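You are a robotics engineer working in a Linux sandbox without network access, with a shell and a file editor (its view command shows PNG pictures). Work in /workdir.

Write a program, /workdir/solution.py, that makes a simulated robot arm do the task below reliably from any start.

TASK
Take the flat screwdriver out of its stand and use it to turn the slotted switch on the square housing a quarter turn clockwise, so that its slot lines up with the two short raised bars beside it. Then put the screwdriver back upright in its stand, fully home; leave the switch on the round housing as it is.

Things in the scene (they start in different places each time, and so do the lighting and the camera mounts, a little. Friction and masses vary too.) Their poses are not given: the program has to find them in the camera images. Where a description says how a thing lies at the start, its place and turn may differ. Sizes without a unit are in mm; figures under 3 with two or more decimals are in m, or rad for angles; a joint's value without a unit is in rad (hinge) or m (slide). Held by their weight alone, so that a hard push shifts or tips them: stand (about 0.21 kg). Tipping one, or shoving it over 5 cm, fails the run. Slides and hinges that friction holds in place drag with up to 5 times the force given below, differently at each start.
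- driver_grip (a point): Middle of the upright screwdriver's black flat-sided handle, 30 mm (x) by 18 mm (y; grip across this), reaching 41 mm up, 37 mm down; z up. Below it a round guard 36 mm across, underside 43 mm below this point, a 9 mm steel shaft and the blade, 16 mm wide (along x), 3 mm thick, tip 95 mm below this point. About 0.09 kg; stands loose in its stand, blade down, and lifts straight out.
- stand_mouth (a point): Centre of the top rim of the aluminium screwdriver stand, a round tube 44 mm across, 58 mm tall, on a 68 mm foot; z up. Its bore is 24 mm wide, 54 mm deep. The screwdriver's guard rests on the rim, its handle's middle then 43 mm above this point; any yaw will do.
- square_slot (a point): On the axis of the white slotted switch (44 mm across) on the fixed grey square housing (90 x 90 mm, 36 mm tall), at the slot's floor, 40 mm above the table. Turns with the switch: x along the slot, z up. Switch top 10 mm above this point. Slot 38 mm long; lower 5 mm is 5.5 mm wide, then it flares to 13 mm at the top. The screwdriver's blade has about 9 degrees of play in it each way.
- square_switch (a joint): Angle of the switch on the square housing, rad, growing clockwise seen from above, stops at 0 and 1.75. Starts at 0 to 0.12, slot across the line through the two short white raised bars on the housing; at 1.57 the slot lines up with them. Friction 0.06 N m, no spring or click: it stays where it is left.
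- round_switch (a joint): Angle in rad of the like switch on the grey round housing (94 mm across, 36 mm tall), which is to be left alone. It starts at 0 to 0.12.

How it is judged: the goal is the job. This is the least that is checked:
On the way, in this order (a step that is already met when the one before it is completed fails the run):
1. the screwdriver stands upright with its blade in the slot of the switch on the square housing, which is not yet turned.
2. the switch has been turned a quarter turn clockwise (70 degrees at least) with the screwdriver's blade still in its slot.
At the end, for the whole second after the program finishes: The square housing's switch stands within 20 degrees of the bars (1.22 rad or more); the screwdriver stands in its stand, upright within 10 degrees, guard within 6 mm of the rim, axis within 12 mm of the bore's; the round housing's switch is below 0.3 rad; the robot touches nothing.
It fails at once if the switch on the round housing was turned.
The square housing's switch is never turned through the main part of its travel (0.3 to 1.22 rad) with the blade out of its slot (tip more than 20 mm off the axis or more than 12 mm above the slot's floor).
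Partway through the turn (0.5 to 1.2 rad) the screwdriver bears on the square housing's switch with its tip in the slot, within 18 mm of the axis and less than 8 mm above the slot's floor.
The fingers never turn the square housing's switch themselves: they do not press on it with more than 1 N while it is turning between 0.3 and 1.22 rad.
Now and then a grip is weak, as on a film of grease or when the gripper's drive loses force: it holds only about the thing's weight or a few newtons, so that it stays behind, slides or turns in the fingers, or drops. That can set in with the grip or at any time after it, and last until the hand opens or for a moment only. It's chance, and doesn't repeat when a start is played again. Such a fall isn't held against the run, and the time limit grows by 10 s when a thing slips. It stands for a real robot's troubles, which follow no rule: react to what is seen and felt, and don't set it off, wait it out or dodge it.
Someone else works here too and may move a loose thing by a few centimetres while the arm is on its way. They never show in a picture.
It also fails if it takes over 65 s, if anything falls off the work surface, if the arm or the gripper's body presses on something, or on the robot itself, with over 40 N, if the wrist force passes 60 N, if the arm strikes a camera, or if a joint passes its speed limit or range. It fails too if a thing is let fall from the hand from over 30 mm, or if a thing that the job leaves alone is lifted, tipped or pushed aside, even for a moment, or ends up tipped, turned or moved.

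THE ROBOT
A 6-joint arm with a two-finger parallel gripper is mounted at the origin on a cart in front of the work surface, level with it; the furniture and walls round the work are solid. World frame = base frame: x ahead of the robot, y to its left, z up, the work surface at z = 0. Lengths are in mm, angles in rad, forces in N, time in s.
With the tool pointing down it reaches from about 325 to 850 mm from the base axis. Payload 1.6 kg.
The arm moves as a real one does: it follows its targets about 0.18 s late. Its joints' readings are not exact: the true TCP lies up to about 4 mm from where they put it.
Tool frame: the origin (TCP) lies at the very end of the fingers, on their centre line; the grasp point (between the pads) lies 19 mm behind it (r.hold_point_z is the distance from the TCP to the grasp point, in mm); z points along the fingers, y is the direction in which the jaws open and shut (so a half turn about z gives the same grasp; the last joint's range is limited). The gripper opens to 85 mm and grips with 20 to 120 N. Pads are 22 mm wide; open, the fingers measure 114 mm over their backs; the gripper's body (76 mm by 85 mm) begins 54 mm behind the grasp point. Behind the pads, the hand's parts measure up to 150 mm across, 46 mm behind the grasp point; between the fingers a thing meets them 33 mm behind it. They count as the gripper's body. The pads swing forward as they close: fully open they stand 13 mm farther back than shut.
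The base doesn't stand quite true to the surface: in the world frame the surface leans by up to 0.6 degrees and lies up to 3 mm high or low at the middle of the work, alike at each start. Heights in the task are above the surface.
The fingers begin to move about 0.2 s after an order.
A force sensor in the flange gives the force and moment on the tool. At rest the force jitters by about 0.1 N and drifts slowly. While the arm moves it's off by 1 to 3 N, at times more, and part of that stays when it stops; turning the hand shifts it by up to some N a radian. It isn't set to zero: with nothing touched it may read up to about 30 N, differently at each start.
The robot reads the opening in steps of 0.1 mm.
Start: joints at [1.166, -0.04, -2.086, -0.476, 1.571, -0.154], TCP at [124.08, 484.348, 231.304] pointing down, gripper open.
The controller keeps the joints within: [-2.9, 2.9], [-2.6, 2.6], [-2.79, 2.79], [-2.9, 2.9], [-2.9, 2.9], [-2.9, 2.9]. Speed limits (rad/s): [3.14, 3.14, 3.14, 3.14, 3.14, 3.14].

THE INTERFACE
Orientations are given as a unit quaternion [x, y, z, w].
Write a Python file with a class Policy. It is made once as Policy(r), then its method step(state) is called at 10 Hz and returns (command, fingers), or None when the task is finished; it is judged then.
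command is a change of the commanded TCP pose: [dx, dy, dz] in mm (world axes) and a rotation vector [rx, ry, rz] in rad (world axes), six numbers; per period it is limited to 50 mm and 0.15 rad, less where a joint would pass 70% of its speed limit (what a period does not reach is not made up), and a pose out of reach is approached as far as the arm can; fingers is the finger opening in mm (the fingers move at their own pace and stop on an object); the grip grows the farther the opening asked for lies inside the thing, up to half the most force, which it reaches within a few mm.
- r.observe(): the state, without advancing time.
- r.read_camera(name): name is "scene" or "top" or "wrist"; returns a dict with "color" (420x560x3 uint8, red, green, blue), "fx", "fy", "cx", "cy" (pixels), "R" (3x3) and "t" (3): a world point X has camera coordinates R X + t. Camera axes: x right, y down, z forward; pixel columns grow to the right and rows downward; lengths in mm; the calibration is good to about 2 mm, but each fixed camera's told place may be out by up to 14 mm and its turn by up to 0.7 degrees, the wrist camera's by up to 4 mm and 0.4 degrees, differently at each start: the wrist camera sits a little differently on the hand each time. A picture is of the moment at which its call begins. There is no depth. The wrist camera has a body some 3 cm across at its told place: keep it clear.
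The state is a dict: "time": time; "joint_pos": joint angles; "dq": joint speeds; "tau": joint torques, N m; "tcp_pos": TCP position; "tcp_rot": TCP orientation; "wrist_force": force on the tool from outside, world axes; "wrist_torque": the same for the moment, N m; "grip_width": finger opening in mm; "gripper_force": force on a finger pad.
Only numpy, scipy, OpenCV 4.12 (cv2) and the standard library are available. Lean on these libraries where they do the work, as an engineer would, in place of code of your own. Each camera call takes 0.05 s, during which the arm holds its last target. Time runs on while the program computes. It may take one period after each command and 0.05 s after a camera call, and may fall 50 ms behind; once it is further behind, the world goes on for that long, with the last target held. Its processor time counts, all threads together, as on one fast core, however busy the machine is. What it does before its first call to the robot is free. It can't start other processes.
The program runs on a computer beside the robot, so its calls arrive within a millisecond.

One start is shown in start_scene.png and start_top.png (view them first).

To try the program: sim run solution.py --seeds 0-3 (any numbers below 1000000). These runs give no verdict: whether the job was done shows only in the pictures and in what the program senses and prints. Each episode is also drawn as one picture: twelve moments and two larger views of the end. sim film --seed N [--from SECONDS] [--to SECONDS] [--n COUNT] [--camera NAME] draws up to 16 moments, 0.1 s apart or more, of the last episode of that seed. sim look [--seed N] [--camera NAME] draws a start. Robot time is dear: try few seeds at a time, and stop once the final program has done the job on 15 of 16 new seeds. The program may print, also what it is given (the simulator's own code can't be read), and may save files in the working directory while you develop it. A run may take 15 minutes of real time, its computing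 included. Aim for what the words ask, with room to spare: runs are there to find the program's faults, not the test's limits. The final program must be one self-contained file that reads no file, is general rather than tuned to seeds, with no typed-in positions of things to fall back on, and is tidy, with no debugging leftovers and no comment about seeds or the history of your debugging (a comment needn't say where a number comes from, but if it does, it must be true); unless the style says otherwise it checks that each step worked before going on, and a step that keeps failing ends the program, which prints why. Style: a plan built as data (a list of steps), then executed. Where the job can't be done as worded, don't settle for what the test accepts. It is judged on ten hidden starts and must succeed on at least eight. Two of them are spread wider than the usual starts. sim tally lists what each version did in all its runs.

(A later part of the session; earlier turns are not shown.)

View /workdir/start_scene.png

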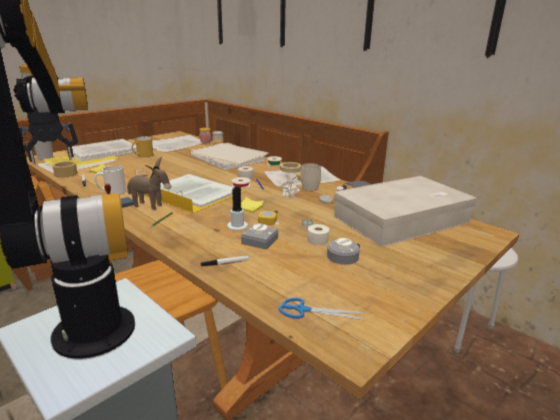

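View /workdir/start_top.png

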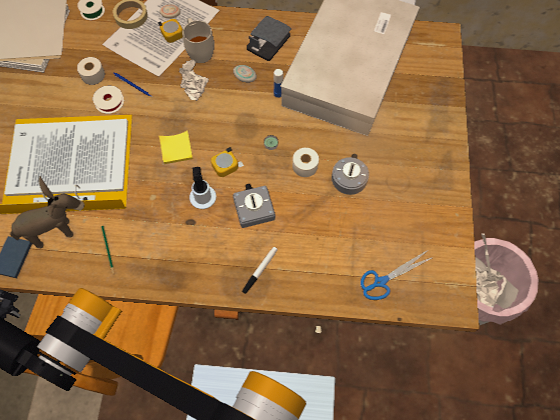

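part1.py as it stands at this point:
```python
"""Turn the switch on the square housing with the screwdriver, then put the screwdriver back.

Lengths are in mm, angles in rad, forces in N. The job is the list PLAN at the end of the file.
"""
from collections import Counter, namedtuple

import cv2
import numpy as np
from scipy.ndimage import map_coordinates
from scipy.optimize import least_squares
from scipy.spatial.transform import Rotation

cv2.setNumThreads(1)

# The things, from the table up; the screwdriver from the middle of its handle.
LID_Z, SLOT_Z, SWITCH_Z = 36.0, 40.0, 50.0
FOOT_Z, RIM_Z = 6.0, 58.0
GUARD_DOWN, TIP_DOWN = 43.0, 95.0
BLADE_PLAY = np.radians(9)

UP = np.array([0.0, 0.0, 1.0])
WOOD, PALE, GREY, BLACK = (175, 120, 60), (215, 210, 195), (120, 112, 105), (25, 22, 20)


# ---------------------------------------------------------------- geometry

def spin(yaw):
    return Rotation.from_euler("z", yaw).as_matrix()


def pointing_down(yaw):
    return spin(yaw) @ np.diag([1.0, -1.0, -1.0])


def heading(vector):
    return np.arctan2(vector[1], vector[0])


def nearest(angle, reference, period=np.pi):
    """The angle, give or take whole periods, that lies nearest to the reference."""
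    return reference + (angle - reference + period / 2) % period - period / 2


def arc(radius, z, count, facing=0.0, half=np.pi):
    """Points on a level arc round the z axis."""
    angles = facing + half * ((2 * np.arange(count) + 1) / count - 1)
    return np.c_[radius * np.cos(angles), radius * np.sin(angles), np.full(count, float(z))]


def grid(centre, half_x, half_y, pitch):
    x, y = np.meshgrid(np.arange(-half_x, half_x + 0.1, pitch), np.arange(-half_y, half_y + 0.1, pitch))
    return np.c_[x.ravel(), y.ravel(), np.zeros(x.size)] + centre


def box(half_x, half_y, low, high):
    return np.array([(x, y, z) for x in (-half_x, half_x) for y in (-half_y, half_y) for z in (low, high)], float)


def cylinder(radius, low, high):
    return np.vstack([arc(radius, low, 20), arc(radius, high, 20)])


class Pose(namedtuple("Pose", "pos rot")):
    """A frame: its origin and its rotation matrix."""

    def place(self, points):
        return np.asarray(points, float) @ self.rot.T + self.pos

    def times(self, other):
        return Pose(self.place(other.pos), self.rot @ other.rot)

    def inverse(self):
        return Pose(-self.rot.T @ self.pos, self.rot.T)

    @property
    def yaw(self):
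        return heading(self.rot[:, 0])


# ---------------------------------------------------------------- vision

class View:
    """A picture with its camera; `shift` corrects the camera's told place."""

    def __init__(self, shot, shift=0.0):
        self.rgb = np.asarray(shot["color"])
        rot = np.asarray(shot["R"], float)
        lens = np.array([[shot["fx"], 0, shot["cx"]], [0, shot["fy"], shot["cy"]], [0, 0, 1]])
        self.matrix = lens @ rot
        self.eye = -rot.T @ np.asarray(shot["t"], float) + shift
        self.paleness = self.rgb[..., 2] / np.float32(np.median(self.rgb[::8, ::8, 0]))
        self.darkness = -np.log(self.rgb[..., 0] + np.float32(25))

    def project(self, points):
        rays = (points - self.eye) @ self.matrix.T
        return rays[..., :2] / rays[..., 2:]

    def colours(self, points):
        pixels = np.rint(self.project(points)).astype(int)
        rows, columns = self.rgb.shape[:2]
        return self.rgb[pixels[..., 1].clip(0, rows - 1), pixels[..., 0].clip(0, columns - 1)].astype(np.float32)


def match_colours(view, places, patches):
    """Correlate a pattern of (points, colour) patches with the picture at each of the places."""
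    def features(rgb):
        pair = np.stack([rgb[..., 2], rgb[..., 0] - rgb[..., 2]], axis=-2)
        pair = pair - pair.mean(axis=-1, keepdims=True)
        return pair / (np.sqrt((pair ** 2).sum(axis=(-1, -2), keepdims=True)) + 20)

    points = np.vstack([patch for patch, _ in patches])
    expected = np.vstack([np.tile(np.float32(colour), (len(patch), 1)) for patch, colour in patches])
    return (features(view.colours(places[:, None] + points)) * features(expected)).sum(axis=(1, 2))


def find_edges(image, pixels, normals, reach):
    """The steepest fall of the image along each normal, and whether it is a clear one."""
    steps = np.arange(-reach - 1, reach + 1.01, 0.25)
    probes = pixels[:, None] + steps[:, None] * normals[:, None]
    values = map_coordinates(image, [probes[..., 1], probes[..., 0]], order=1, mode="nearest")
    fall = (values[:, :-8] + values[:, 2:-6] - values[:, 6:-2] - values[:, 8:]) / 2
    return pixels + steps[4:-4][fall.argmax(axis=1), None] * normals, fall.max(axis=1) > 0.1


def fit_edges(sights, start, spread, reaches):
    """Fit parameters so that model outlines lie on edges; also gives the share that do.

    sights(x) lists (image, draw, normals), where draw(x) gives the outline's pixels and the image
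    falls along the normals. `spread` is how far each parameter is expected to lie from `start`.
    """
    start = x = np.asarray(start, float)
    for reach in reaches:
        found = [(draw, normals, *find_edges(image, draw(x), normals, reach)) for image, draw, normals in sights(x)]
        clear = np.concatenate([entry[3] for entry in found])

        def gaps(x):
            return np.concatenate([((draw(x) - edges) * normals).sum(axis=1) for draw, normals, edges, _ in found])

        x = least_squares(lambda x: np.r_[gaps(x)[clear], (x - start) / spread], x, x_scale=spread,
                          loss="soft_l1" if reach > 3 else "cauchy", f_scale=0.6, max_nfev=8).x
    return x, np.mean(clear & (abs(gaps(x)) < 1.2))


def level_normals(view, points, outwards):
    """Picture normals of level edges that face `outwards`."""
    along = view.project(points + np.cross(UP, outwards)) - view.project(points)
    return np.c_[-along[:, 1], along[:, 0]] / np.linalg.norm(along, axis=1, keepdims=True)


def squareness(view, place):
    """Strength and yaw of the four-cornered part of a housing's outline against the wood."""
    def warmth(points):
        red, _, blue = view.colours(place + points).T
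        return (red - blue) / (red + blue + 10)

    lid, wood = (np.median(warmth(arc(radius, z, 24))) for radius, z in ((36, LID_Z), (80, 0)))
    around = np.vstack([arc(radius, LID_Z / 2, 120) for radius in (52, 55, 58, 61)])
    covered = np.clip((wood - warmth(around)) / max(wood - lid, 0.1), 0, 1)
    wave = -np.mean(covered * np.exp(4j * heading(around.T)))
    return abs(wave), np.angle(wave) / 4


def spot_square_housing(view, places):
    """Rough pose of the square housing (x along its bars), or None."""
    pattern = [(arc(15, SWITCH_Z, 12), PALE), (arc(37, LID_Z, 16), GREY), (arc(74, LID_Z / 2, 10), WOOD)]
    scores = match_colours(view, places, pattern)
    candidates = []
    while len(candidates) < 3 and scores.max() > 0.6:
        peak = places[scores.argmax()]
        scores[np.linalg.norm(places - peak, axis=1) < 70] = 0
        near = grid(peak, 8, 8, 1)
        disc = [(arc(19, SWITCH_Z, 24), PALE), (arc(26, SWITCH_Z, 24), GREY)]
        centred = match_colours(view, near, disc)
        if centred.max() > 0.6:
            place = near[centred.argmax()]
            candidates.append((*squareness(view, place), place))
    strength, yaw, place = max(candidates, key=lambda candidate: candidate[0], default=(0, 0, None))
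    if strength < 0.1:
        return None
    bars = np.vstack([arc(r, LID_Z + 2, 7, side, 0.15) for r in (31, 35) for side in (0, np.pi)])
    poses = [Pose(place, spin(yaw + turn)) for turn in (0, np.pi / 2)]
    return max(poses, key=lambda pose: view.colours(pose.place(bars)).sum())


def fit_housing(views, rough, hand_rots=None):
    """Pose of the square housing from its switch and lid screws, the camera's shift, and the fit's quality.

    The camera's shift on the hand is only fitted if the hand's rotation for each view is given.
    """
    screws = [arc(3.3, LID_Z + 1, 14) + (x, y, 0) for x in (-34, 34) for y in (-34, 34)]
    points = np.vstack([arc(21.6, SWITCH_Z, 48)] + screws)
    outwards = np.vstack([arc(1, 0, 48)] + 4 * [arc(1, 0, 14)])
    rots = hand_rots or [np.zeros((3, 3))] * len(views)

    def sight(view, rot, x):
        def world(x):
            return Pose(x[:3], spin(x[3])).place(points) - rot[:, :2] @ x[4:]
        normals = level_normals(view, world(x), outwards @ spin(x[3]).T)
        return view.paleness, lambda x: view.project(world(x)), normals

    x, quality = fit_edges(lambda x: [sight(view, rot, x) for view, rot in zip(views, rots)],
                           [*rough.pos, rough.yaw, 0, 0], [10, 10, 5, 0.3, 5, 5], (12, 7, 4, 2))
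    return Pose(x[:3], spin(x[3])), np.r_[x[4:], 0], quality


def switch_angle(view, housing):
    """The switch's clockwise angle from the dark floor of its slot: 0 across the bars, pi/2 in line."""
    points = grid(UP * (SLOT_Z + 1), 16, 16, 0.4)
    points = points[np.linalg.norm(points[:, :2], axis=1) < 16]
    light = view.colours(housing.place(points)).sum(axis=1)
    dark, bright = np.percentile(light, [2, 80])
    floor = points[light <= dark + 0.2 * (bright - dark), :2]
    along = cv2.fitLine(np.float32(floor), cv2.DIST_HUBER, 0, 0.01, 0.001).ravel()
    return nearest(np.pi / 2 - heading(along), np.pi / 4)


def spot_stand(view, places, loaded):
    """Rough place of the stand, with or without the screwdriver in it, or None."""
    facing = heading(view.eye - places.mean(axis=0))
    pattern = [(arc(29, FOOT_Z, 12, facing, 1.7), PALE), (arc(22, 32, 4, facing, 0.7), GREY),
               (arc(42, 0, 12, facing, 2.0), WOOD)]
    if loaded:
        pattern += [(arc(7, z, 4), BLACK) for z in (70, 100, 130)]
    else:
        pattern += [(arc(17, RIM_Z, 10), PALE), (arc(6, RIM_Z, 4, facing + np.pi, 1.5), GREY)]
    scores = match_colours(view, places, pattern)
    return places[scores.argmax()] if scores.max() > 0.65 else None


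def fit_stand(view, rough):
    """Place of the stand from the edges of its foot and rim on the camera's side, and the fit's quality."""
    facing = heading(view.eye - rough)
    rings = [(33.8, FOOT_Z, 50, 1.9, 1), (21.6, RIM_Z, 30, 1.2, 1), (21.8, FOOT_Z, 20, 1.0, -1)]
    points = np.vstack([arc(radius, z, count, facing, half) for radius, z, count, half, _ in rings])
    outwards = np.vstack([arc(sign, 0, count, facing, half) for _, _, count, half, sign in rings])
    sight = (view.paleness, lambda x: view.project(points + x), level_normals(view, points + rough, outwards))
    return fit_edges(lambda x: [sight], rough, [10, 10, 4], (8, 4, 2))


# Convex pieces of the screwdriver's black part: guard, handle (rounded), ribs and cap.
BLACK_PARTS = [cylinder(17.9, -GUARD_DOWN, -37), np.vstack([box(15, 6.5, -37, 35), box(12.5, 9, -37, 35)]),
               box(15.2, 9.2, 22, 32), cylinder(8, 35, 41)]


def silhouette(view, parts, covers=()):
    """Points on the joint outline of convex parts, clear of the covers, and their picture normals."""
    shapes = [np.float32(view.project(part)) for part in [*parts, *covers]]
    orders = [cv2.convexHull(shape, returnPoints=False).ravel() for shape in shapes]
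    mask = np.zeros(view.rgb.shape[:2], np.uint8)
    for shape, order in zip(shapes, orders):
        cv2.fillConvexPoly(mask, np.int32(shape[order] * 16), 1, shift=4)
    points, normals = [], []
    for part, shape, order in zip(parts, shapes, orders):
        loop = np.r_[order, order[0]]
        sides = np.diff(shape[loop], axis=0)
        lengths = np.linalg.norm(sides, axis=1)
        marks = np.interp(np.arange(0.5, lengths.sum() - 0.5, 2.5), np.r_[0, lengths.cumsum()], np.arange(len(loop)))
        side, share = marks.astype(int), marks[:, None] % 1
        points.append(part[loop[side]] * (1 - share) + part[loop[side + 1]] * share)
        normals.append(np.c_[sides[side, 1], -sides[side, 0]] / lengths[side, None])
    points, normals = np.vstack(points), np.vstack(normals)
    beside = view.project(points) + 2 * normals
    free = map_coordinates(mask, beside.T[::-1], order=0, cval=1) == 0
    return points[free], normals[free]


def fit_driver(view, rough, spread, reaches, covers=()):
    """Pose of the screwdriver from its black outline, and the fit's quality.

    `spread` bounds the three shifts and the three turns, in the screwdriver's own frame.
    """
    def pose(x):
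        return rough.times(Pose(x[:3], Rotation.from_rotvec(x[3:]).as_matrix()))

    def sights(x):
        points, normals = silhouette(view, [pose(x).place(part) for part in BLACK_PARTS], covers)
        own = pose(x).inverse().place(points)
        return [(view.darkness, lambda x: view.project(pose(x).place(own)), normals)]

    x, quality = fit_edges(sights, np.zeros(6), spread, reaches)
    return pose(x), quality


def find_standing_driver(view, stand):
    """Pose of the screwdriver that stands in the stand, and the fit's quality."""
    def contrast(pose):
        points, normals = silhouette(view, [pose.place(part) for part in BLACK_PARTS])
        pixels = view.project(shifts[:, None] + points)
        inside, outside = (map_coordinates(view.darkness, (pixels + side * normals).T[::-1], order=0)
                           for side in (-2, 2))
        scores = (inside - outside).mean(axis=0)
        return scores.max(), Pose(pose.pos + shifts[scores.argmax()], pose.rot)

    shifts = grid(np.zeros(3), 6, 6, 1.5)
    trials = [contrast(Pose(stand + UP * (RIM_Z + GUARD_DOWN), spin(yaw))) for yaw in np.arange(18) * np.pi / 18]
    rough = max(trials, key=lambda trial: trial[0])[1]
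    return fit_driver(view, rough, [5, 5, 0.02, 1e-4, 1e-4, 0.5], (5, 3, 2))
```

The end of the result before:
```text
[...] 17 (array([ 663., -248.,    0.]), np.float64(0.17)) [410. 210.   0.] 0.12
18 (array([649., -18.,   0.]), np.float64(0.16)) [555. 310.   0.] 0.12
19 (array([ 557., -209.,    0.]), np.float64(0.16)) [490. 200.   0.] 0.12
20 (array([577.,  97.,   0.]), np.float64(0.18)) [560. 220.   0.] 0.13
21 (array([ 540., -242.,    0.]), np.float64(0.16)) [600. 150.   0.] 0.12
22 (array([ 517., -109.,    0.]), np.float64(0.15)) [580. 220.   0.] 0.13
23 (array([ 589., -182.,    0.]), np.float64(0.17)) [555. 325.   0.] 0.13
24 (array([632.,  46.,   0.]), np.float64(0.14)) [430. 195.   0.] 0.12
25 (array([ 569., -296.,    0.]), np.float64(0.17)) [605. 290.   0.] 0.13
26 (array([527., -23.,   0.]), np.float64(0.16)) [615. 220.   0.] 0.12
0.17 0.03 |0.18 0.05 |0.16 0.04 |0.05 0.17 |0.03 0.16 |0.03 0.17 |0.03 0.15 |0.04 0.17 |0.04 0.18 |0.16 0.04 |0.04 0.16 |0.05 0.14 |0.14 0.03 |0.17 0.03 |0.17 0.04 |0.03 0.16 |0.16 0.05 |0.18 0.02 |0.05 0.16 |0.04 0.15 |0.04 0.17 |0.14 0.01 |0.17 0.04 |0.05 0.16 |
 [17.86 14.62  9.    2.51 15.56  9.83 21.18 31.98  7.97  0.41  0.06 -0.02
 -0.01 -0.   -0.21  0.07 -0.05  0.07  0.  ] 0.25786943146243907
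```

```bash
cd /workdir; sed -i 's/box(15.2, 9.2, 22, 32)/box(15.5, 9.6, 21, 32)/; s/box(15, 6.5, -37, 35), box(12.5, 9, -37, 35)/box(14.8, 6.3, -37, 34), box(12.1, 9, -37, 34)/; s/strength < 0.1:/strength < 0.085:/' part1.py
cat > part2.py <<'E'


def finger_covers(hand, width):
    """Boxes round the two fingers, which hide part of a held screwdriver."""
    pad, link = box(12, 5, -40, 1) + (0, width / 2 + 4, 0), box(15, 25, -75, -19) + (0, width / 2 + 25, 0)
    return [hand.place(part * (1, side, 1)) for part in (pad, link) for side in (-1, 1)]


# ---------------------------------------------------------------- the arm

OPEN, SHUT = 85.0, 0.0


class StepFailed(Exception):
    """A step's check failed; the plan goes on at the step named `resume`, by default the same one."""

    def __init__(self, reason, resume=None):
        super().__init__(reason)
        self.resume = resume


class Arm:
    """Senses and motions; the motions are generators that yield one command per period."""

    def __init__(self, robot):
        self.robot = robot
        self.state = robot.observe()
        self.target = self.pose
        self.fingers = OPEN
        self.camera_shift = np.zeros(3)

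    @property
    def pose(self):
        return Pose(np.array(self.state["tcp_pos"], float), Rotation.from_quat(self.state["tcp_rot"]).as_matrix())

    @property
    def force(self):
        return np.array(self.state["wrist_force"], float)

    @property
    def width(self):
        return self.state["grip_width"]

    def look(self):
        self.state = self.robot.observe()
        return View(self.robot.read_camera("wrist"), self.pose.rot @ self.camera_shift)

    def command(self, target):
        turn = Rotation.from_matrix(target.rot @ self.target.rot.T).as_rotvec()
        change = np.r_[target.pos - self.target.pos, turn]
        self.target = target
        return change, self.fingers

    def wait(self, periods):
        """Hold still; returns the mean force."""
        forces = []
        for _ in range(periods):
            yield self.command(self.target)
            forces.append(self.force)
        return np.mean(forces, axis=0)

    def move(self, goal, speed=330.0, settle=4):
        """Ease to a pose, swinging round the base."""
        start = self.target
        first, last = (np.array([np.hypot(*pos[:2]), heading(pos), pos[2]]) for pos in (start.pos, goal.pos))
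        turn = Rotation.from_matrix(goal.rot @ start.rot.T).as_rotvec()
        distance, angle = np.linalg.norm(goal.pos - start.pos), np.linalg.norm(turn)
        periods = int(np.ceil(max(15 * distance / speed, np.sqrt(distance) * 0.75, 11 * angle, 1)))
        for share in np.arange(1, periods + 1) / periods:
            share = share ** 2 * (3 - 2 * share)
            radius, azimuth, z = first + share * (last - first)
            yield self.command(Pose(spin(azimuth) @ (radius, 0, z),
                                    Rotation.from_rotvec(share * turn).as_matrix() @ start.rot))
        if settle:
            yield from self.wait(settle)

    def lower(self, z, speed, limit, rest):
        """Go straight down to a height; stops and returns True if the force passes the limit first."""
        trailing = 2
        while trailing:
            drop = np.clip(self.target.pos[2] - z, 0, speed / 10)
            trailing -= drop < 1e-6
            yield self.command(Pose(self.target.pos - UP * drop, self.target.rot))
            if (self.force - rest)[2] > limit:
                yield self.command(Pose(np.r_[self.target.pos[:2], self.pose.pos[2]], self.target.rot))
                return True
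        return False

    def set_fingers(self, opening):
        self.fingers = opening
        yield from self.wait(3)
        for _ in range(15):
            before = self.width
            yield from self.wait(1)
            if abs(self.width - before) < 0.25:
                break


LOOK_Z=170.0
class Job:
    def __init__(self, robot):
        self.robot, self.arm = robot, Arm(robot)

    def hold(self,tag):
        arm=self.arm;view=arm.look();hand=arm.pose
        d,q=fit_driver(view,hand.times(self.held),[3,1,5,1e-4,.1,1e-4],(6,3,2),finger_covers(hand,arm.width))
        h=hand.inverse().times(d)
        print(tag,round(arm.state['time'],1),h.pos,h.place(-UP*95),q,arm.width,arm.state['gripper_force'],arm.force)
        return view

    def run(self):
        arm=self.arm
        top=View(self.robot.read_camera('top'));G=grid([580,0,0],270,560,5)
        h=spot_square_housing(top,G);s=spot_stand(top,G,True)
        views,rots,F=[],[],[]
        for t in(-.7,.7):
            yield from arm.move(Pose(h.pos+UP*(LOOK_Z),pointing_down(heading(h.pos)-t)))
            F.append((yield from arm.wait(2)))
            views.append(arm.look());rots.append(arm.pose.rot)
            arm.target=arm.pose
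        h=spot_square_housing(views[0],grid(h.pos,45,45,3))
        h,arm.camera_shift,q=fit_housing(views,h,rots)
        ang=switch_angle(views[0],h)
        bias=np.r_[np.linalg.solve((rots[1]-rots[0])[:2,:2],(F[1]-F[0])[:2]),0]
        print('housing',h.pos,h.yaw,ang,arm.camera_shift,q,bias)
        yaw=heading(s);d=Pose(s,None)
        for k in range(2):
            yield from arm.move(Pose(np.r_[d.pos[:2],LOOK_Z],pointing_down(yaw)))
            v=arm.look();s,q=fit_stand(v,spot_stand(v,grid(s*[1,1,0],70,70,2.5),True));d,q2=find_standing_driver(v,s)
            yaw=nearest(d.yaw,yaw);print('stand',s,q,d.pos,yaw,q2)
        z=d.pos[2]
        arm.fingers=55
        print((yield from arm.lower(z,90,8,arm.force)))
        yield from arm.wait(2)
        v=arm.look();s2,q=fit_stand(v,s);d2,q2=find_standing_driver(v,s2);print('near',s2,q,d2.pos,d2.yaw,q2,arm.pose.pos,arm.force)
        yield from arm.set_fingers(SHUT)
        self.held=arm.pose.inverse().times(Pose(d.pos,spin(yaw)));print(self.held.pos)
        self.hold('shut');pick=arm.target
        yield from arm.move(Pose(pick.pos+UP*85,pick.rot))
        self.hold('lift')
        y=nearest(h.yaw+np.pi/2-ang,heading(h.pos)+.6)
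        yield from arm.move(Pose(h.pos+UP*180,pointing_down(y)),settle=0)
        yield from arm.move(Pose(h.pos+UP*(95+58),pointing_down(y)))
        v=self.hold('over');g,_,q=fit_housing([v],h);print(g.pos,q,arm.pose.pos)
        rest=yield from arm.wait(2);r0=arm.pose.rot
        print((yield from arm.lower(h.pos[2]+95+30,9,5,rest)),'floor tcp z',arm.pose.pos[2],'tip-floor',arm.pose.pos[2]-95-h.pos[2]-40)
        yield from arm.move(Pose(arm.target.pos+UP*.8,arm.target.rot),settle=2)
        self.hold('in')
        for a in np.linspace(0,np.pi/2-ang+BLADE_PLAY,30):
            f=arm.force-rest-(arm.pose.rot-r0)@bias
            yield arm.command(Pose(arm.target.pos+np.clip(.02*(f-f.clip(-1.5,1.5)),-.4,.4),pointing_down(y-a)))
        yield from arm.wait(3)
        self.hold('turned');print(arm.target.pos)
        yield from arm.move(Pose(arm.target.pos,pointing_down(y-a+BLADE_PLAY*.7)),settle=1)
        yield from arm.move(Pose(arm.target.pos+UP*45,arm.target.rot),settle=0)
        yield from arm.move(Pose(arm.target.place([-40,0,0]),arm.target.rot))
        v=self.hold('out');g,_,q=fit_housing([v],h);print('angle',switch_angle(v,g),q,g.pos)
        yield from arm.move(Pose(pick.place([-40,0,-85]),pick.rot))
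        v=self.hold('back');s2=spot_stand(v,grid(s,70,70,2.5),False);print(s2,fit_stand(v,s if s2 is None else s2))
        if s2 is not None: pick=Pose(np.r_[fit_stand(v,s2)[0][:2],pick.pos[2]],pick.rot)
        yield from arm.move(Pose(pick.place([0,0,-65]),pick.rot))
        self.hold('above');rest=arm.force
        print((yield from arm.lower(z+8,50,5,rest)))
        print((yield from arm.lower(z-8,9,4,rest)),arm.pose.pos[2]-z)
        yield from arm.set_fingers(60)
        yield from arm.move(Pose(pick.pos+UP*75,pick.rot))
        arm.look()

class Policy:
    def __init__(self, r):
        self.job=Job(r);self.commands=self.job.run()
    def step(self,state):
        self.job.arm.state=state
        return next(self.commands,None)
E
cat > devtail.py <<'E'


import pickle,traceback
np.set_printoptions(precision=2,suppress=True,linewidth=200)
class Rec:
    def __init__(s,r): s.r=r;s.pics=[];s.hold_point_z=r.hold_point_z
    def observe(s): return s.r.observe()
    def read_camera(s,n):
        st=s.r.observe();c=s.r.read_camera(n);s.pics.append((n,st,c));return c
Base=Policy
class Policy(Base):
    def __init__(s,r):
        s.rec=Rec(r);s.log=[];Base.__init__(s,s.rec)
    def step(s,st):
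        try: o=Base.step(s,st)
        except Exception: print(traceback.format_exc());o=None
        s.log.append((st,tuple(s.job.arm.target),s.job.arm.fingers))
        if o is None or (st['time']>63 and len(s.log)%20==0):
            k=int(abs(s.rec.pics[0][2]['t'][0])*1000);print('log',k)
            pickle.dump((s.log,s.rec.pics,s.job.arm.camera_shift),open(f'/workdir/d/r_{k}.pk','wb'))
        return o
E
cat > show.py <<'E'
import sys,pickle,cv2,numpy as np
from scipy.spatial.transform import Rotation as Ro
np.set_printoptions(precision=2,suppress=True,linewidth=200)
l,p,sh=pickle.load(open(f'd/r_{sys.argv[1]}.pk','rb'));a,b=map(float,sys.argv[2:4])
if 'l' in sys.argv[4]:
  for s,t,f in l:
    if a<=s['time']<=b: print('%.2f'%s['time'],s['tcp_pos'].round(1),'%.1f'%t[0][2],'%.2f'%Ro.from_quat(s['tcp_rot']).as_euler('ZYX')[0],s['wrist_force'].round(1),s['wrist_torque'],f,'%.1f %.1f'%(s['grip_width'],s['gripper_force']))
if 'p' in sys.argv[4]:
  im=[cv2.putText(c['color'][...,::-1].copy(),'%.1f'%s['time'],(5,25),0,.8,(0,255,0),2) for n,s,c in p if a<=s['time']<=b]
  if len(im)>12: im=[im[int(i)] for i in np.linspace(0,len(im)-1,12)]
  im+=[im[0]*0]*(-len(im)%4);cv2.imwrite('m.png',np.vstack([np.hstack([j[:,40:480] for j in im[i:i+4]]) for i in range(0,len(im),4)]))
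E
cat part1.py part2.py devtail.py > dev.py; sim run dev.py --seeds 0-1
```

```text
seed 0: ran (33.71 s, 0.16 s of it while the program computed)
  peaks (forces smoothed over 0.04 s; joint_speed as a share of its limit): {'wrist_N': 9.62, 'joint_speed': 0.41}
  printed:
    housing [600.81 -20.11   0.82] 1.2909132509801045 0.06300974 [ 3.24 -0.14  0.  ] 1.0 [ 5.02 -0.54  0.  ]
    stand [588.74 263.35  -6.72] 1.0 [588.41 263.5   94.28] 0.8657296867201536 0.9731543624161074
    stand [588.99 263.02  -7.13] 1.0 [588.83 262.7   93.87] 0.8820620568634756 0.9556962025316456
    False
    near [589.37 262.64  -5.74] 1.0 [588.91 262.07  95.27] 0.8815450503606437 0.8016528925619835 [588.43 263.48  94.15] [  9.88  14.83 -25.28]
    [-0.47  0.9   0.09]
    shut 11.2 [-1.57  0.22 -1.43] [ 1.17  0.13 93.53] 0.9375 17.372000000000003 58.95977854728699 [  9.53  14.41 -24.29]
    lift 12.3 [-1.19  0.27 -1.9 ] [ 1.12  0.19 93.07] 0.9240506329113924 17.372000000000003 58.8788241147995 [  9.56  14.84 -26.91]
    over 14.6 [-1.45  0.25 -1.58] [ 1.16  0.16 93.39] 0.9375 17.372000000000003 58.743910789489746 [ 11.57   8.85 -26.06]
    [600.81 -20.22   1.  ] 0.7788461538461539 [600.81 -20.1  154.14]
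    True floor tcp z 130.60457523628534 tip-floor -5.220385056398051
    in 18.1 [-1.31  0.24 -1.77] [ 1.26  0.15 93.19] 0.9375 17.372000000000003 59.7970712184906 [ 13.     9.34 -19.21]
    turned 21.5 [-1.8  -0.01 -1.08] [ 1.19 -0.11 93.87] 0.9 17.372000000000003 58.589229583740234 [ 10.28   5.79 -31.6 ]
    [601.58 -20.11 132.65]
    out 23.3 [-1.31  0.25 -1.78] [ 1.18  0.17 93.19] 0.925 17.372000000000003 59.350658655166626 [  5.45   6.2  -26.73]
    angle 1.452803 1.0 [601.03 -20.22   0.47]
    back 26.9 [-0.73  0.31 -2.54] [ 0.96  0.24 92.44] 0.8717948717948718 17.372000000000003 59.371106028556824 [  9.89  14.01 -26.81]
    [588.99 263.02  -7.13] (array([589.13, 263.62,  -7.74]), np.float64(1.0))
    above 27.9 [-1.76  0.23 -1.1 ] [ 1.31  0.14 93.85] 0.9629629629629629 17.372000000000003 59.370272755622864 [  9.5   14.18 -26.5 ]
    False
    True 0.04612746794022371
    log 22846
seed 1: ran (37.5 s, 0.15 s of it while the program computed)
  peaks (forces smoothed over 0.04 s; joint_speed as a share of its limit): {'wrist_N': 8.8, 'joint_speed': 0.41}
  printed:
    housing [ 616.9 -340.3    2.6] 2.2231856588172256 0.05046928 [2.77 3.21 0.  ] 1.0 [-1.75  2.44  0.  ]
    stand [471.33 231.28  -6.85] 1.0 [471.09 231.65  94.15] -0.670613166793401 0.9205298013245033
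    stand [471.62 232.3   -5.05] 1.0 [471.79 233.66  95.95] -0.6698193619073651 0.9415584415584416
    False
    near [471.74 231.76  -3.67] 0.97 [471.69 233.28  97.33] 2.4668753540296002 0.7241379310344828 [471.17 231.63  96.25] [ -2.56 -12.44  -5.96]
    [-0.72 -1.85  0.16]
    shut 14.2 [-2.55 -0.39  0.5 ] [ 1.73 -0.33 95.41] 0.9875 17.372000000000003 59.41933751106262 [ -2.42 -12.14  -4.93]
    lift 15.4 [-2.53 -0.39  0.49] [ 1.77 -0.34 95.39] 0.9375 17.372000000000003 59.177661538124084 [ -2.49 -12.45  -7.94]
    over 18.9 [-2.43 -0.4   0.38] [ 1.7  -0.34 95.29] 0.9493670886075949 17.372000000000003 59.125481843948364 [  0.58 -15.35  -7.3 ]
    [ 616.92 -340.3     3.23] 0.75 [ 617.   -340.36  156.01]
    True floor tcp z 134.18981021269633 tip-floor -3.4058873227624815
    in 22.3 [-2.43 -0.35  0.38] [ 1.66 -0.29 95.29] 0.9625 17.372000000000003 60.16933858394623 [  1.37 -16.04   0.8 ]
    turned 25.6 [-2.33 -0.47  0.35] [ 2.05 -0.41 95.25] 0.9367088607594937 17.372000000000003 59.157389402389526 [ -0.05 -13.01  -7.8 ]
    [ 617.18 -340.31  136.82]
    out 27.5 [-2.51 -0.41  0.49] [ 1.75 -0.35 95.4 ] 0.95 17.372000000000003 59.11599040031433 [ -2.95 -11.66  -7.48]
    angle 1.5015515 1.0 [ 617.01 -340.18    2.34]
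    back 30.6 [-2.6  -0.42  0.6 ] [ 1.81 -0.36 95.49] 0.9240506329113924 17.372000000000003 59.13296699523926 [ -2.06 -12.3   -7.1 ]
    [471.62 232.3   -5.05] (array([471.93, 232.34,  -6.13]), np.float64(0.98))
    above 31.7 [-2.39 -0.39  0.25] [ 1.66 -0.33 95.17] 0.95 17.372000000000003 59.139187932014465 [ -3.57 -12.48  -7.03]
    False
    True 0.0968732640974963
    log 7629
seed 0 drawn, picture: /workdir/pics/film_5_0.png
seed 1 drawn, picture: /workdir/pics/film_5_1.png
2 run
```

```bash
cd /workdir; python3 show.py 22846 16.8 22.5 l;python3 show.py 22846 10 12.4 l; python3 show.py 22846 30.4 32.4 l; python3 show.py 22846 8 40 p
```

View /workdir/m.png

View /workdir/pics/film_5_0.png

```text
16.81 [600.7 -20.1 137.3] 134.9 -0.34 [ 11.4   9.6 -26.6] [ 0.12 -0.25 -0.03] 0.0 17.4 58.7
16.91 [600.7 -20.1 136.4] 134.0 -0.34 [ 12.1   9.  -26.2] [ 0.12 -0.25 -0.03] 0.0 17.4 58.7
17.01 [600.7 -20.1 135.5] 133.1 -0.34 [ 11.9   8.8 -26.2] [ 0.11 -0.26 -0.03] 0.0 17.4 58.7
17.11 [600.7 -20.1 134.6] 132.2 -0.34 [ 11.7   9.4 -25.7] [ 0.12 -0.27 -0.04] 0.0 17.4 58.7
17.21 [600.7 -20.1 133.7] 131.3 -0.34 [ 11.8   9.4 -26.4] [ 0.12 -0.24 -0.04] 0.0 17.4 58.7
17.31 [600.7 -20.1 132.8] 130.4 -0.34 [ 11.3   9.2 -26.4] [ 0.13 -0.24 -0.03] 0.0 17.4 58.7
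17.41 [600.7 -20.1 131.9] 129.5 -0.34 [ 11.9   8.9 -26.5] [ 0.1  -0.25 -0.04] 0.0 17.4 58.7
17.51 [600.7 -20.1 131. ] 128.6 -0.34 [ 11.6   8.4 -26.6] [ 0.08 -0.24 -0.05] 0.0 17.4 58.7
17.61 [601.2 -20.2 130.7] 127.7 -0.34 [ 10.4   9.6 -22.6] [ 0.14 -0.03 -0.03] 0.0 17.4 59.1
17.71 [601.7 -20.3 130.6] 130.6 -0.34 [  9.4   9.4 -18.2] [ 0.18  0.2  -0.03] 0.0 17.4 59.7
17.81 [602.1 -20.3 130.6] 131.4 -0.34 [  9.3  10.  -16.9] [ 0.23  0.27 -0.05] 0.0 17.4 59.9
17.91 [602.1 -20.3 130.6] 131.4 -0.34 [  9.6   9.9 -15.9] [ 0.2   0.18 -0.04] 0.0 17.4 60.0
18.01 [601.7 -20.2 130.6] 131.4 -0.34 [ 13.1   9.2 -18.7] [ 0.06 -0.73 -0.02] 0.0 17.4 59.8
18.11 [601.4 -20.2 130.7] 131.5 -0.34 [ 13.    9.3 -19.2] [ 0.08 -0.66 -0.03] 0.0 17.4 59.8
18.26 [601.2 -20.2 130.7] 131.7 -0.34 [ 12.9   9.2 -19.4] [ 0.07 -0.64 -0.03] 0.0 17.4 59.8
18.36 [601.2 -20.1 130.7] 131.8 -0.35 [ 12.5   9.1 -19.2] [ 0.06 -0.52 -0.05] 0.0 17.4 59.8
18.46 [601.  -20.1 130.7] 131.9 -0.38 [ 12.    9.  -19.1] [ 0.11 -0.36 -0.03] 0.0 17.4 59.8
18.56 [601.  -20.1 130.7] 132.0 -0.42 [ 11.    9.  -19.1] [ 0.11 -0.29 -0.02] 0.0 17.4 59.7
18.66 [600.9 -20.1 130.7] 132.1 -0.48 [ 11.8   8.9 -20.4] [ 0.13 -0.28 -0.01] 0.0 17.4 59.7
18.76 [600.8 -20.  130.7] 132.2 -0.53 [ 11.6   8.7 -19.9] [ 0.13 -0.3   0.02] 0.0 17.4 59.7
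18.86 [600.8 -19.9 130.7] 132.3 -0.59 [ 11.8   8.6 -20.3] [ 0.12 -0.31  0.18] 0.0 17.4 59.6
18.96 [600.7 -19.9 130.7] 132.4 -0.64 [ 11.9   7.8 -20.7] [ 0.11 -0.36  0.23] 0.0 17.4 59.6
19.06 [600.7 -19.9 130.7] 132.4 -0.70 [ 11.9   7.3 -21.2] [ 0.08 -0.47  0.23] 0.0 17.4 59.5
19.16 [600.6 -19.9 130.7] 132.5 -0.76 [ 11.8   7.4 -21.6] [ 0.08 -0.58  0.24] 0.0 17.4 59.4
19.26 [600.6 -19.8 130.7] 132.5 -0.82 [ 12.1   7.1 -22.5] [ 0.06 -0.7   0.24] 0.0 17.4 59.3
19.36 [600.6 -19.8 130.7] 132.6 -0.87 [ 11.9   6.2 -23.9] [ 0.03 -0.75  0.25] 0.0 17.4 59.3
19.46 [600.6 -19.8 130.7] 132.6 -0.93 [ 12.6   6.8 -23. ] [ 0.06 -0.85  0.27] 0.0 17.4 59.2
19.56 [600.6 -19.8 130.7] 132.6 -0.99 [ 13.3   6.5 -23.4] [ 0.03 -0.92  0.26] 0.0 17.4 59.1
19.66 [600.6 -19.8 130.7] 132.7 -1.05 [ 12.2   6.9 -23.6] [ 0.05 -0.94  0.27] 0.0 17.4 59.1
19.76 [600.6 -19.8 130.7] 132.7 -1.10 [ 12.5   5.9 -24.4] [ 0.04 -0.99  0.27] 0.0 17.4 59.1
19.86 [600.6 -19.8 130.8] 132.7 -1.16 [ 12.4   5.6 -24.6] [ 0.03 -1.02  0.28] 0.0 17.4 59.0
19.96 [600.6 -19.8 130.8] 132.7 -1.22 [ 12.4   5.7 -24.4] [ 0.02 -1.06  0.28] 0.0 17.4 59.0
20.06 [600.6 -19.8 130.8] 132.7 -1.28 [ 12.7   5.6 -25.4] [ 0.04 -1.11  0.3 ] 0.0 17.4 58.9
20.16 [600.6 -19.8 130.8] 132.7 -1.33 [ 12.6   5.  -25.5] [ 0.04 -1.15  0.3 ] 0.0 17.4 58.9
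20.26 [600.6 -19.9 130.8] 132.7 -1.39 [ 12.5   5.3 -26. ] [ 0.02 -1.17  0.29] 0.0 17.4 58.9
20.36 [600.6 -19.9 130.8] 132.7 -1.45 [ 11.7   5.  -26.6] [ 0.03 -1.19  0.3 ] 0.0 17.4 58.8
20.46 [600.6 -19.9 130.8] 132.7 -1.51 [ 11.9   5.3 -26.8] [ 0.05 -1.23  0.31] 0.0 17.4 58.8
20.56 [600.7 -19.9 130.8] 132.7 -1.56 [ 11.9   5.1 -27. ] [ 0.07 -1.26  0.31] 0.0 17.4 58.8
20.66 [600.7 -19.9 130.8] 132.7 -1.62 [ 11.8   5.  -27.7] [ 0.07 -1.28  0.31] 0.0 17.4 58.7
20.76 [600.7 -19.9 130.8] 132.7 -1.68 [ 11.1   5.  -27.8] [ 0.07 -1.28  0.31] 0.0 17.4 58.7
20.86 [600.7 -20.  130.8] 132.7 -1.74 [ 11.2   4.7 -28. ] [ 0.08 -1.3   0.3 ] 0.0 17.4 58.6
20.96 [600.7 -20.  130.9] 132.7 -1.79 [ 11.3   5.  -28.1] [ 0.12 -1.33  0.3 ] 0.0 17.4 58.6
21.06 [600.7 -20.  130.9] 132.6 -1.85 [ 10.2   4.7 -28.7] [ 0.12 -1.28  0.31] 0.0 17.4 58.6
21.16 [600.7 -20.  130.9] 132.6 -1.91 [ 10.4   5.  -28.9] [ 0.1  -1.29  0.31] 0.0 17.4 58.5
21.26 [600.7 -20.  130.9] 132.6 -1.96 [ 10.4   5.  -29.2] [ 0.1  -1.29  0.31] 0.0 17.4 58.5
21.36 [600.7 -20.  130.9] 132.6 -1.99 [ 10.1   5.2 -29.4] [ 0.08 -1.34  0.31] 0.0 17.4 58.5
21.46 [600.7 -20.1 130.9] 132.6 -2.00 [ 10.3   5.8 -31.6] [ 0.13 -1.43  0.31] 0.0 17.4 58.6
21.61 [600.7 -20.1 130.9] 132.6 -2.00 [  9.9   5.6 -31.3] [ 0.16 -1.35  0.28] 0.0 17.4 58.6
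21.71 [600.8 -20.1 131. ] 132.6 -1.98 [  8.7   5.5 -29.6] [ 0.22 -0.99  0.19] 0.0 17.4 59.0
21.81 [600.9 -20.1 131.1] 136.0 -1.94 [  8.    5.8 -27.4] [ 0.27 -0.64  0.11] 0.0 17.4 59.3
21.91 [600.9 -20.  131.2] 144.3 -1.91 [  7.9   5.4 -26.8] [ 0.25 -0.64  0.09] 0.0 17.4 59.3
22.01 [600.9 -20.  133.3] 155.1 -1.90 [  7.4   6.  -27.4] [ 0.27 -0.48  0.1 ] 0.0 17.4 59.3
22.11 [600.8 -20.  138.9] 166.0 -1.90 [  5.7   5.6 -27.6] [0.35 0.03 0.07] 0.0 17.4 59.4
22.21 [601.2 -20.1 147.9] 174.3 -1.90 [  5.8   6.1 -27.6] [0.36 0.01 0.09] 0.0 17.4 59.4
22.31 [601.6 -20.1 158.4] 177.6 -1.90 [  5.9   6.1 -26.8] [0.35 0.01 0.08] 0.0 17.4 59.4
22.41 [601.8 -20.2 167.7] 177.6 -1.90 [  6.    5.9 -26.7] [0.37 0.01 0.08] 0.0 17.4 59.4
10.01 [588.4 263.5 113.2] 93.9 0.87 [  9.3  14.9 -26. ] [ 0.29 -0.46 -0.15] 55 55.0 0.0
10.11 [588.3 263.4 104.4] 93.9 0.87 [  9.7  14.7 -25.4] [ 0.31 -0.47 -0.15] 55 55.0 0.0
10.21 [588.2 263.4  98.1] 93.9 0.87 [  9.4  14.6 -26.1] [ 0.28 -0.47 -0.16] 55 55.0 0.0
10.31 [588.3 263.4  95.3] 93.9 0.87 [  9.9  14.1 -25.6] [ 0.29 -0.47 -0.15] 55 55.0 0.0
10.41 [588.4 263.5  94.4] 93.9 0.87 [  9.6  14.6 -25.3] [ 0.3  -0.47 -0.15] 55 55.0 0.0
10.51 [588.4 263.5  94.1] 93.9 0.87 [  9.9  14.8 -25.3] [ 0.3  -0.46 -0.16] 0.0 55.0 0.0
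10.66 [588.4 263.5  94. ] 93.9 0.87 [ 10.2  14.5 -25.3] [ 0.29 -0.47 -0.16] 0.0 55.0 0.0
10.76 [588.4 263.5  93.9] 93.9 0.87 [  9.7  14.5 -25.2] [ 0.3  -0.46 -0.16] 0.0 55.0 0.0
10.86 [588.4 263.5  93.9] 93.9 0.87 [ 10.   14.7 -25.2] [ 0.3  -0.46 -0.14] 0.0 41.8 0.0
10.96 [588.4 263.5  93.8] 93.9 0.87 [  9.9  14.7 -25.4] [ 0.31 -0.46 -0.15] 0.0 26.8 0.0
11.06 [588.4 263.6  94. ] 93.9 0.87 [  9.6  14.  -21.2] [ 0.28 -0.39 -0.15] 0.0 17.4 59.6
11.16 [588.4 263.6  94. ] 98.6 0.87 [  9.5  14.4 -24.3] [ 0.29 -0.48 -0.15] 0.0 17.4 59.0
11.31 [588.4 263.6  94. ] 110.7 0.87 [  9.8  14.5 -24.4] [ 0.31 -0.52 -0.15] 0.0 17.4 59.0
11.41 [587.  263.2  94.3] 127.3 0.87 [ 10.1  14.2 -28. ] [ 0.29 -0.48 -0.16] 0.0 17.4 58.9
11.51 [586.4 263.  101.4] 145.4 0.87 [  9.9  14.6 -28.5] [ 0.29 -0.47 -0.16] 0.0 17.4 58.9
11.61 [587.4 263.3 115.5] 162.0 0.87 [  9.4  14.3 -27.1] [ 0.3  -0.47 -0.15] 0.0 17.4 58.9
11.71 [587.7 263.4 131.6] 174.2 0.87 [ 10.   14.3 -26.8] [ 0.28 -0.48 -0.16] 0.0 17.4 58.9
11.81 [588.  263.5 148.2] 178.9 0.87 [  9.5  14.3 -26.7] [ 0.28 -0.47 -0.17] 0.0 17.4 58.9
11.91 [588.2 263.6 162.4] 178.9 0.87 [ 10.3  14.5 -25.9] [ 0.3  -0.49 -0.15] 0.0 17.4 58.9
12.01 [588.2 263.6 171.6] 178.9 0.87 [  9.8  14.  -27. ] [ 0.27 -0.46 -0.16] 0.0 17.4 58.9
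12.11 [588.1 263.5 175.8] 178.9 0.87 [ 10.1  14.6 -26.5] [ 0.3  -0.47 -0.15] 0.0 17.4 58.9
12.21 [588.  263.5 177.2] 178.9 0.87 [  9.7  14.6 -26.8] [ 0.28 -0.48 -0.15] 0.0 17.4 58.9
12.31 [588.  263.5 177.9] 178.9 0.87 [  9.6  14.8 -26.9] [ 0.3  -0.47 -0.15] 0.0 17.4 58.9
30.46 [589.4 263.8  93.9] 93.9 0.87 [  9.5  14.1 -22.1] [ 0.26 -0.31 -0.15] 0.0 17.4 60.0
30.56 [589.7 264.   93.9] 93.9 0.87 [  8.9  14.1 -19.5] [ 0.23 -0.19 -0.15] 60 17.4 60.3
30.66 [589.7 264.   93.9] 93.9 0.87 [  9.4  13.9 -19.5] [ 0.23 -0.19 -0.15] 60 17.4 60.3
30.76 [589.7 264.   93.9] 93.9 0.87 [  9.2  14.1 -19.6] [ 0.22 -0.2  -0.16] 60 17.4 60.3
30.86 [589.1 263.7  93.3] 93.9 0.87 [ 10.2  14.6 -25.1] [ 0.29 -0.49 -0.16] 60 30.6 0.0
30.96 [589.  263.7  93.1] 93.9 0.87 [  9.9  14.2 -24.9] [ 0.3  -0.47 -0.15] 60 45.6 0.0
31.06 [588.9 263.6  93. ] 93.9 0.87 [ 10.   14.4 -25.1] [ 0.3  -0.49 -0.15] 60 59.4 0.0
31.16 [588.8 263.6  93. ] 93.9 0.87 [ 10.1  14.7 -25.3] [ 0.29 -0.48 -0.17] 60 60.0 0.0
31.26 [588.8 263.6  92.9] 98.1 0.87 [ 10.1  14.5 -25.3] [ 0.28 -0.47 -0.16] 60 60.0 0.0
31.36 [588.6 263.5  93.1] 108.8 0.87 [ 10.1  14.6 -25.4] [ 0.29 -0.48 -0.17] 60 60.0 0.0
31.46 [587.9 263.3  95.1] 123.4 0.87 [  9.4  14.8 -26. ] [ 0.3  -0.45 -0.17] 60 60.0 0.0
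31.56 [587.8 263.3 102.1] 139.4 0.87 [  9.7  14.5 -26.5] [ 0.3  -0.47 -0.14] 60 60.0 0.0
31.66 [588.5 263.5 114.2] 154.0 0.87 [ 10.3  14.9 -26.5] [ 0.28 -0.48 -0.15] 60 60.0 0.0
31.76 [588.8 263.6 128.5] 164.7 0.87 [  9.5  15.4 -26. ] [ 0.3  -0.48 -0.15] 60 60.0 0.0
31.86 [589.  263.6 143.1] 168.9 0.87 [  9.8  14.9 -25.8] [ 0.29 -0.49 -0.16] 60 60.0 0.0
31.96 [589.2 263.7 155.6] 168.9 0.87 [  9.6  14.9 -25.8] [ 0.29 -0.47 -0.15] 60 60.0 0.0
32.06 [589.2 263.7 163.5] 168.9 0.87 [  9.6  15.  -25.2] [ 0.28 -0.47 -0.15] 60 60.0 0.0
32.16 [589.  263.6 166.8] 168.9 0.87 [  9.7  14.7 -25.4] [ 0.28 -0.46 -0.15] 60 60.0 0.0
32.26 [588.8 263.6 167.8] 168.9 0.87 [  9.8  14.7 -26.1] [ 0.29 -0.47 -0.14] 60 60.0 0.0
32.36 [588.8 263.6 168.2] 168.9 0.87 [ 10.   14.8 -26. ] [ 0.3  -0.47 -0.14] 60 60.0 0.0
```

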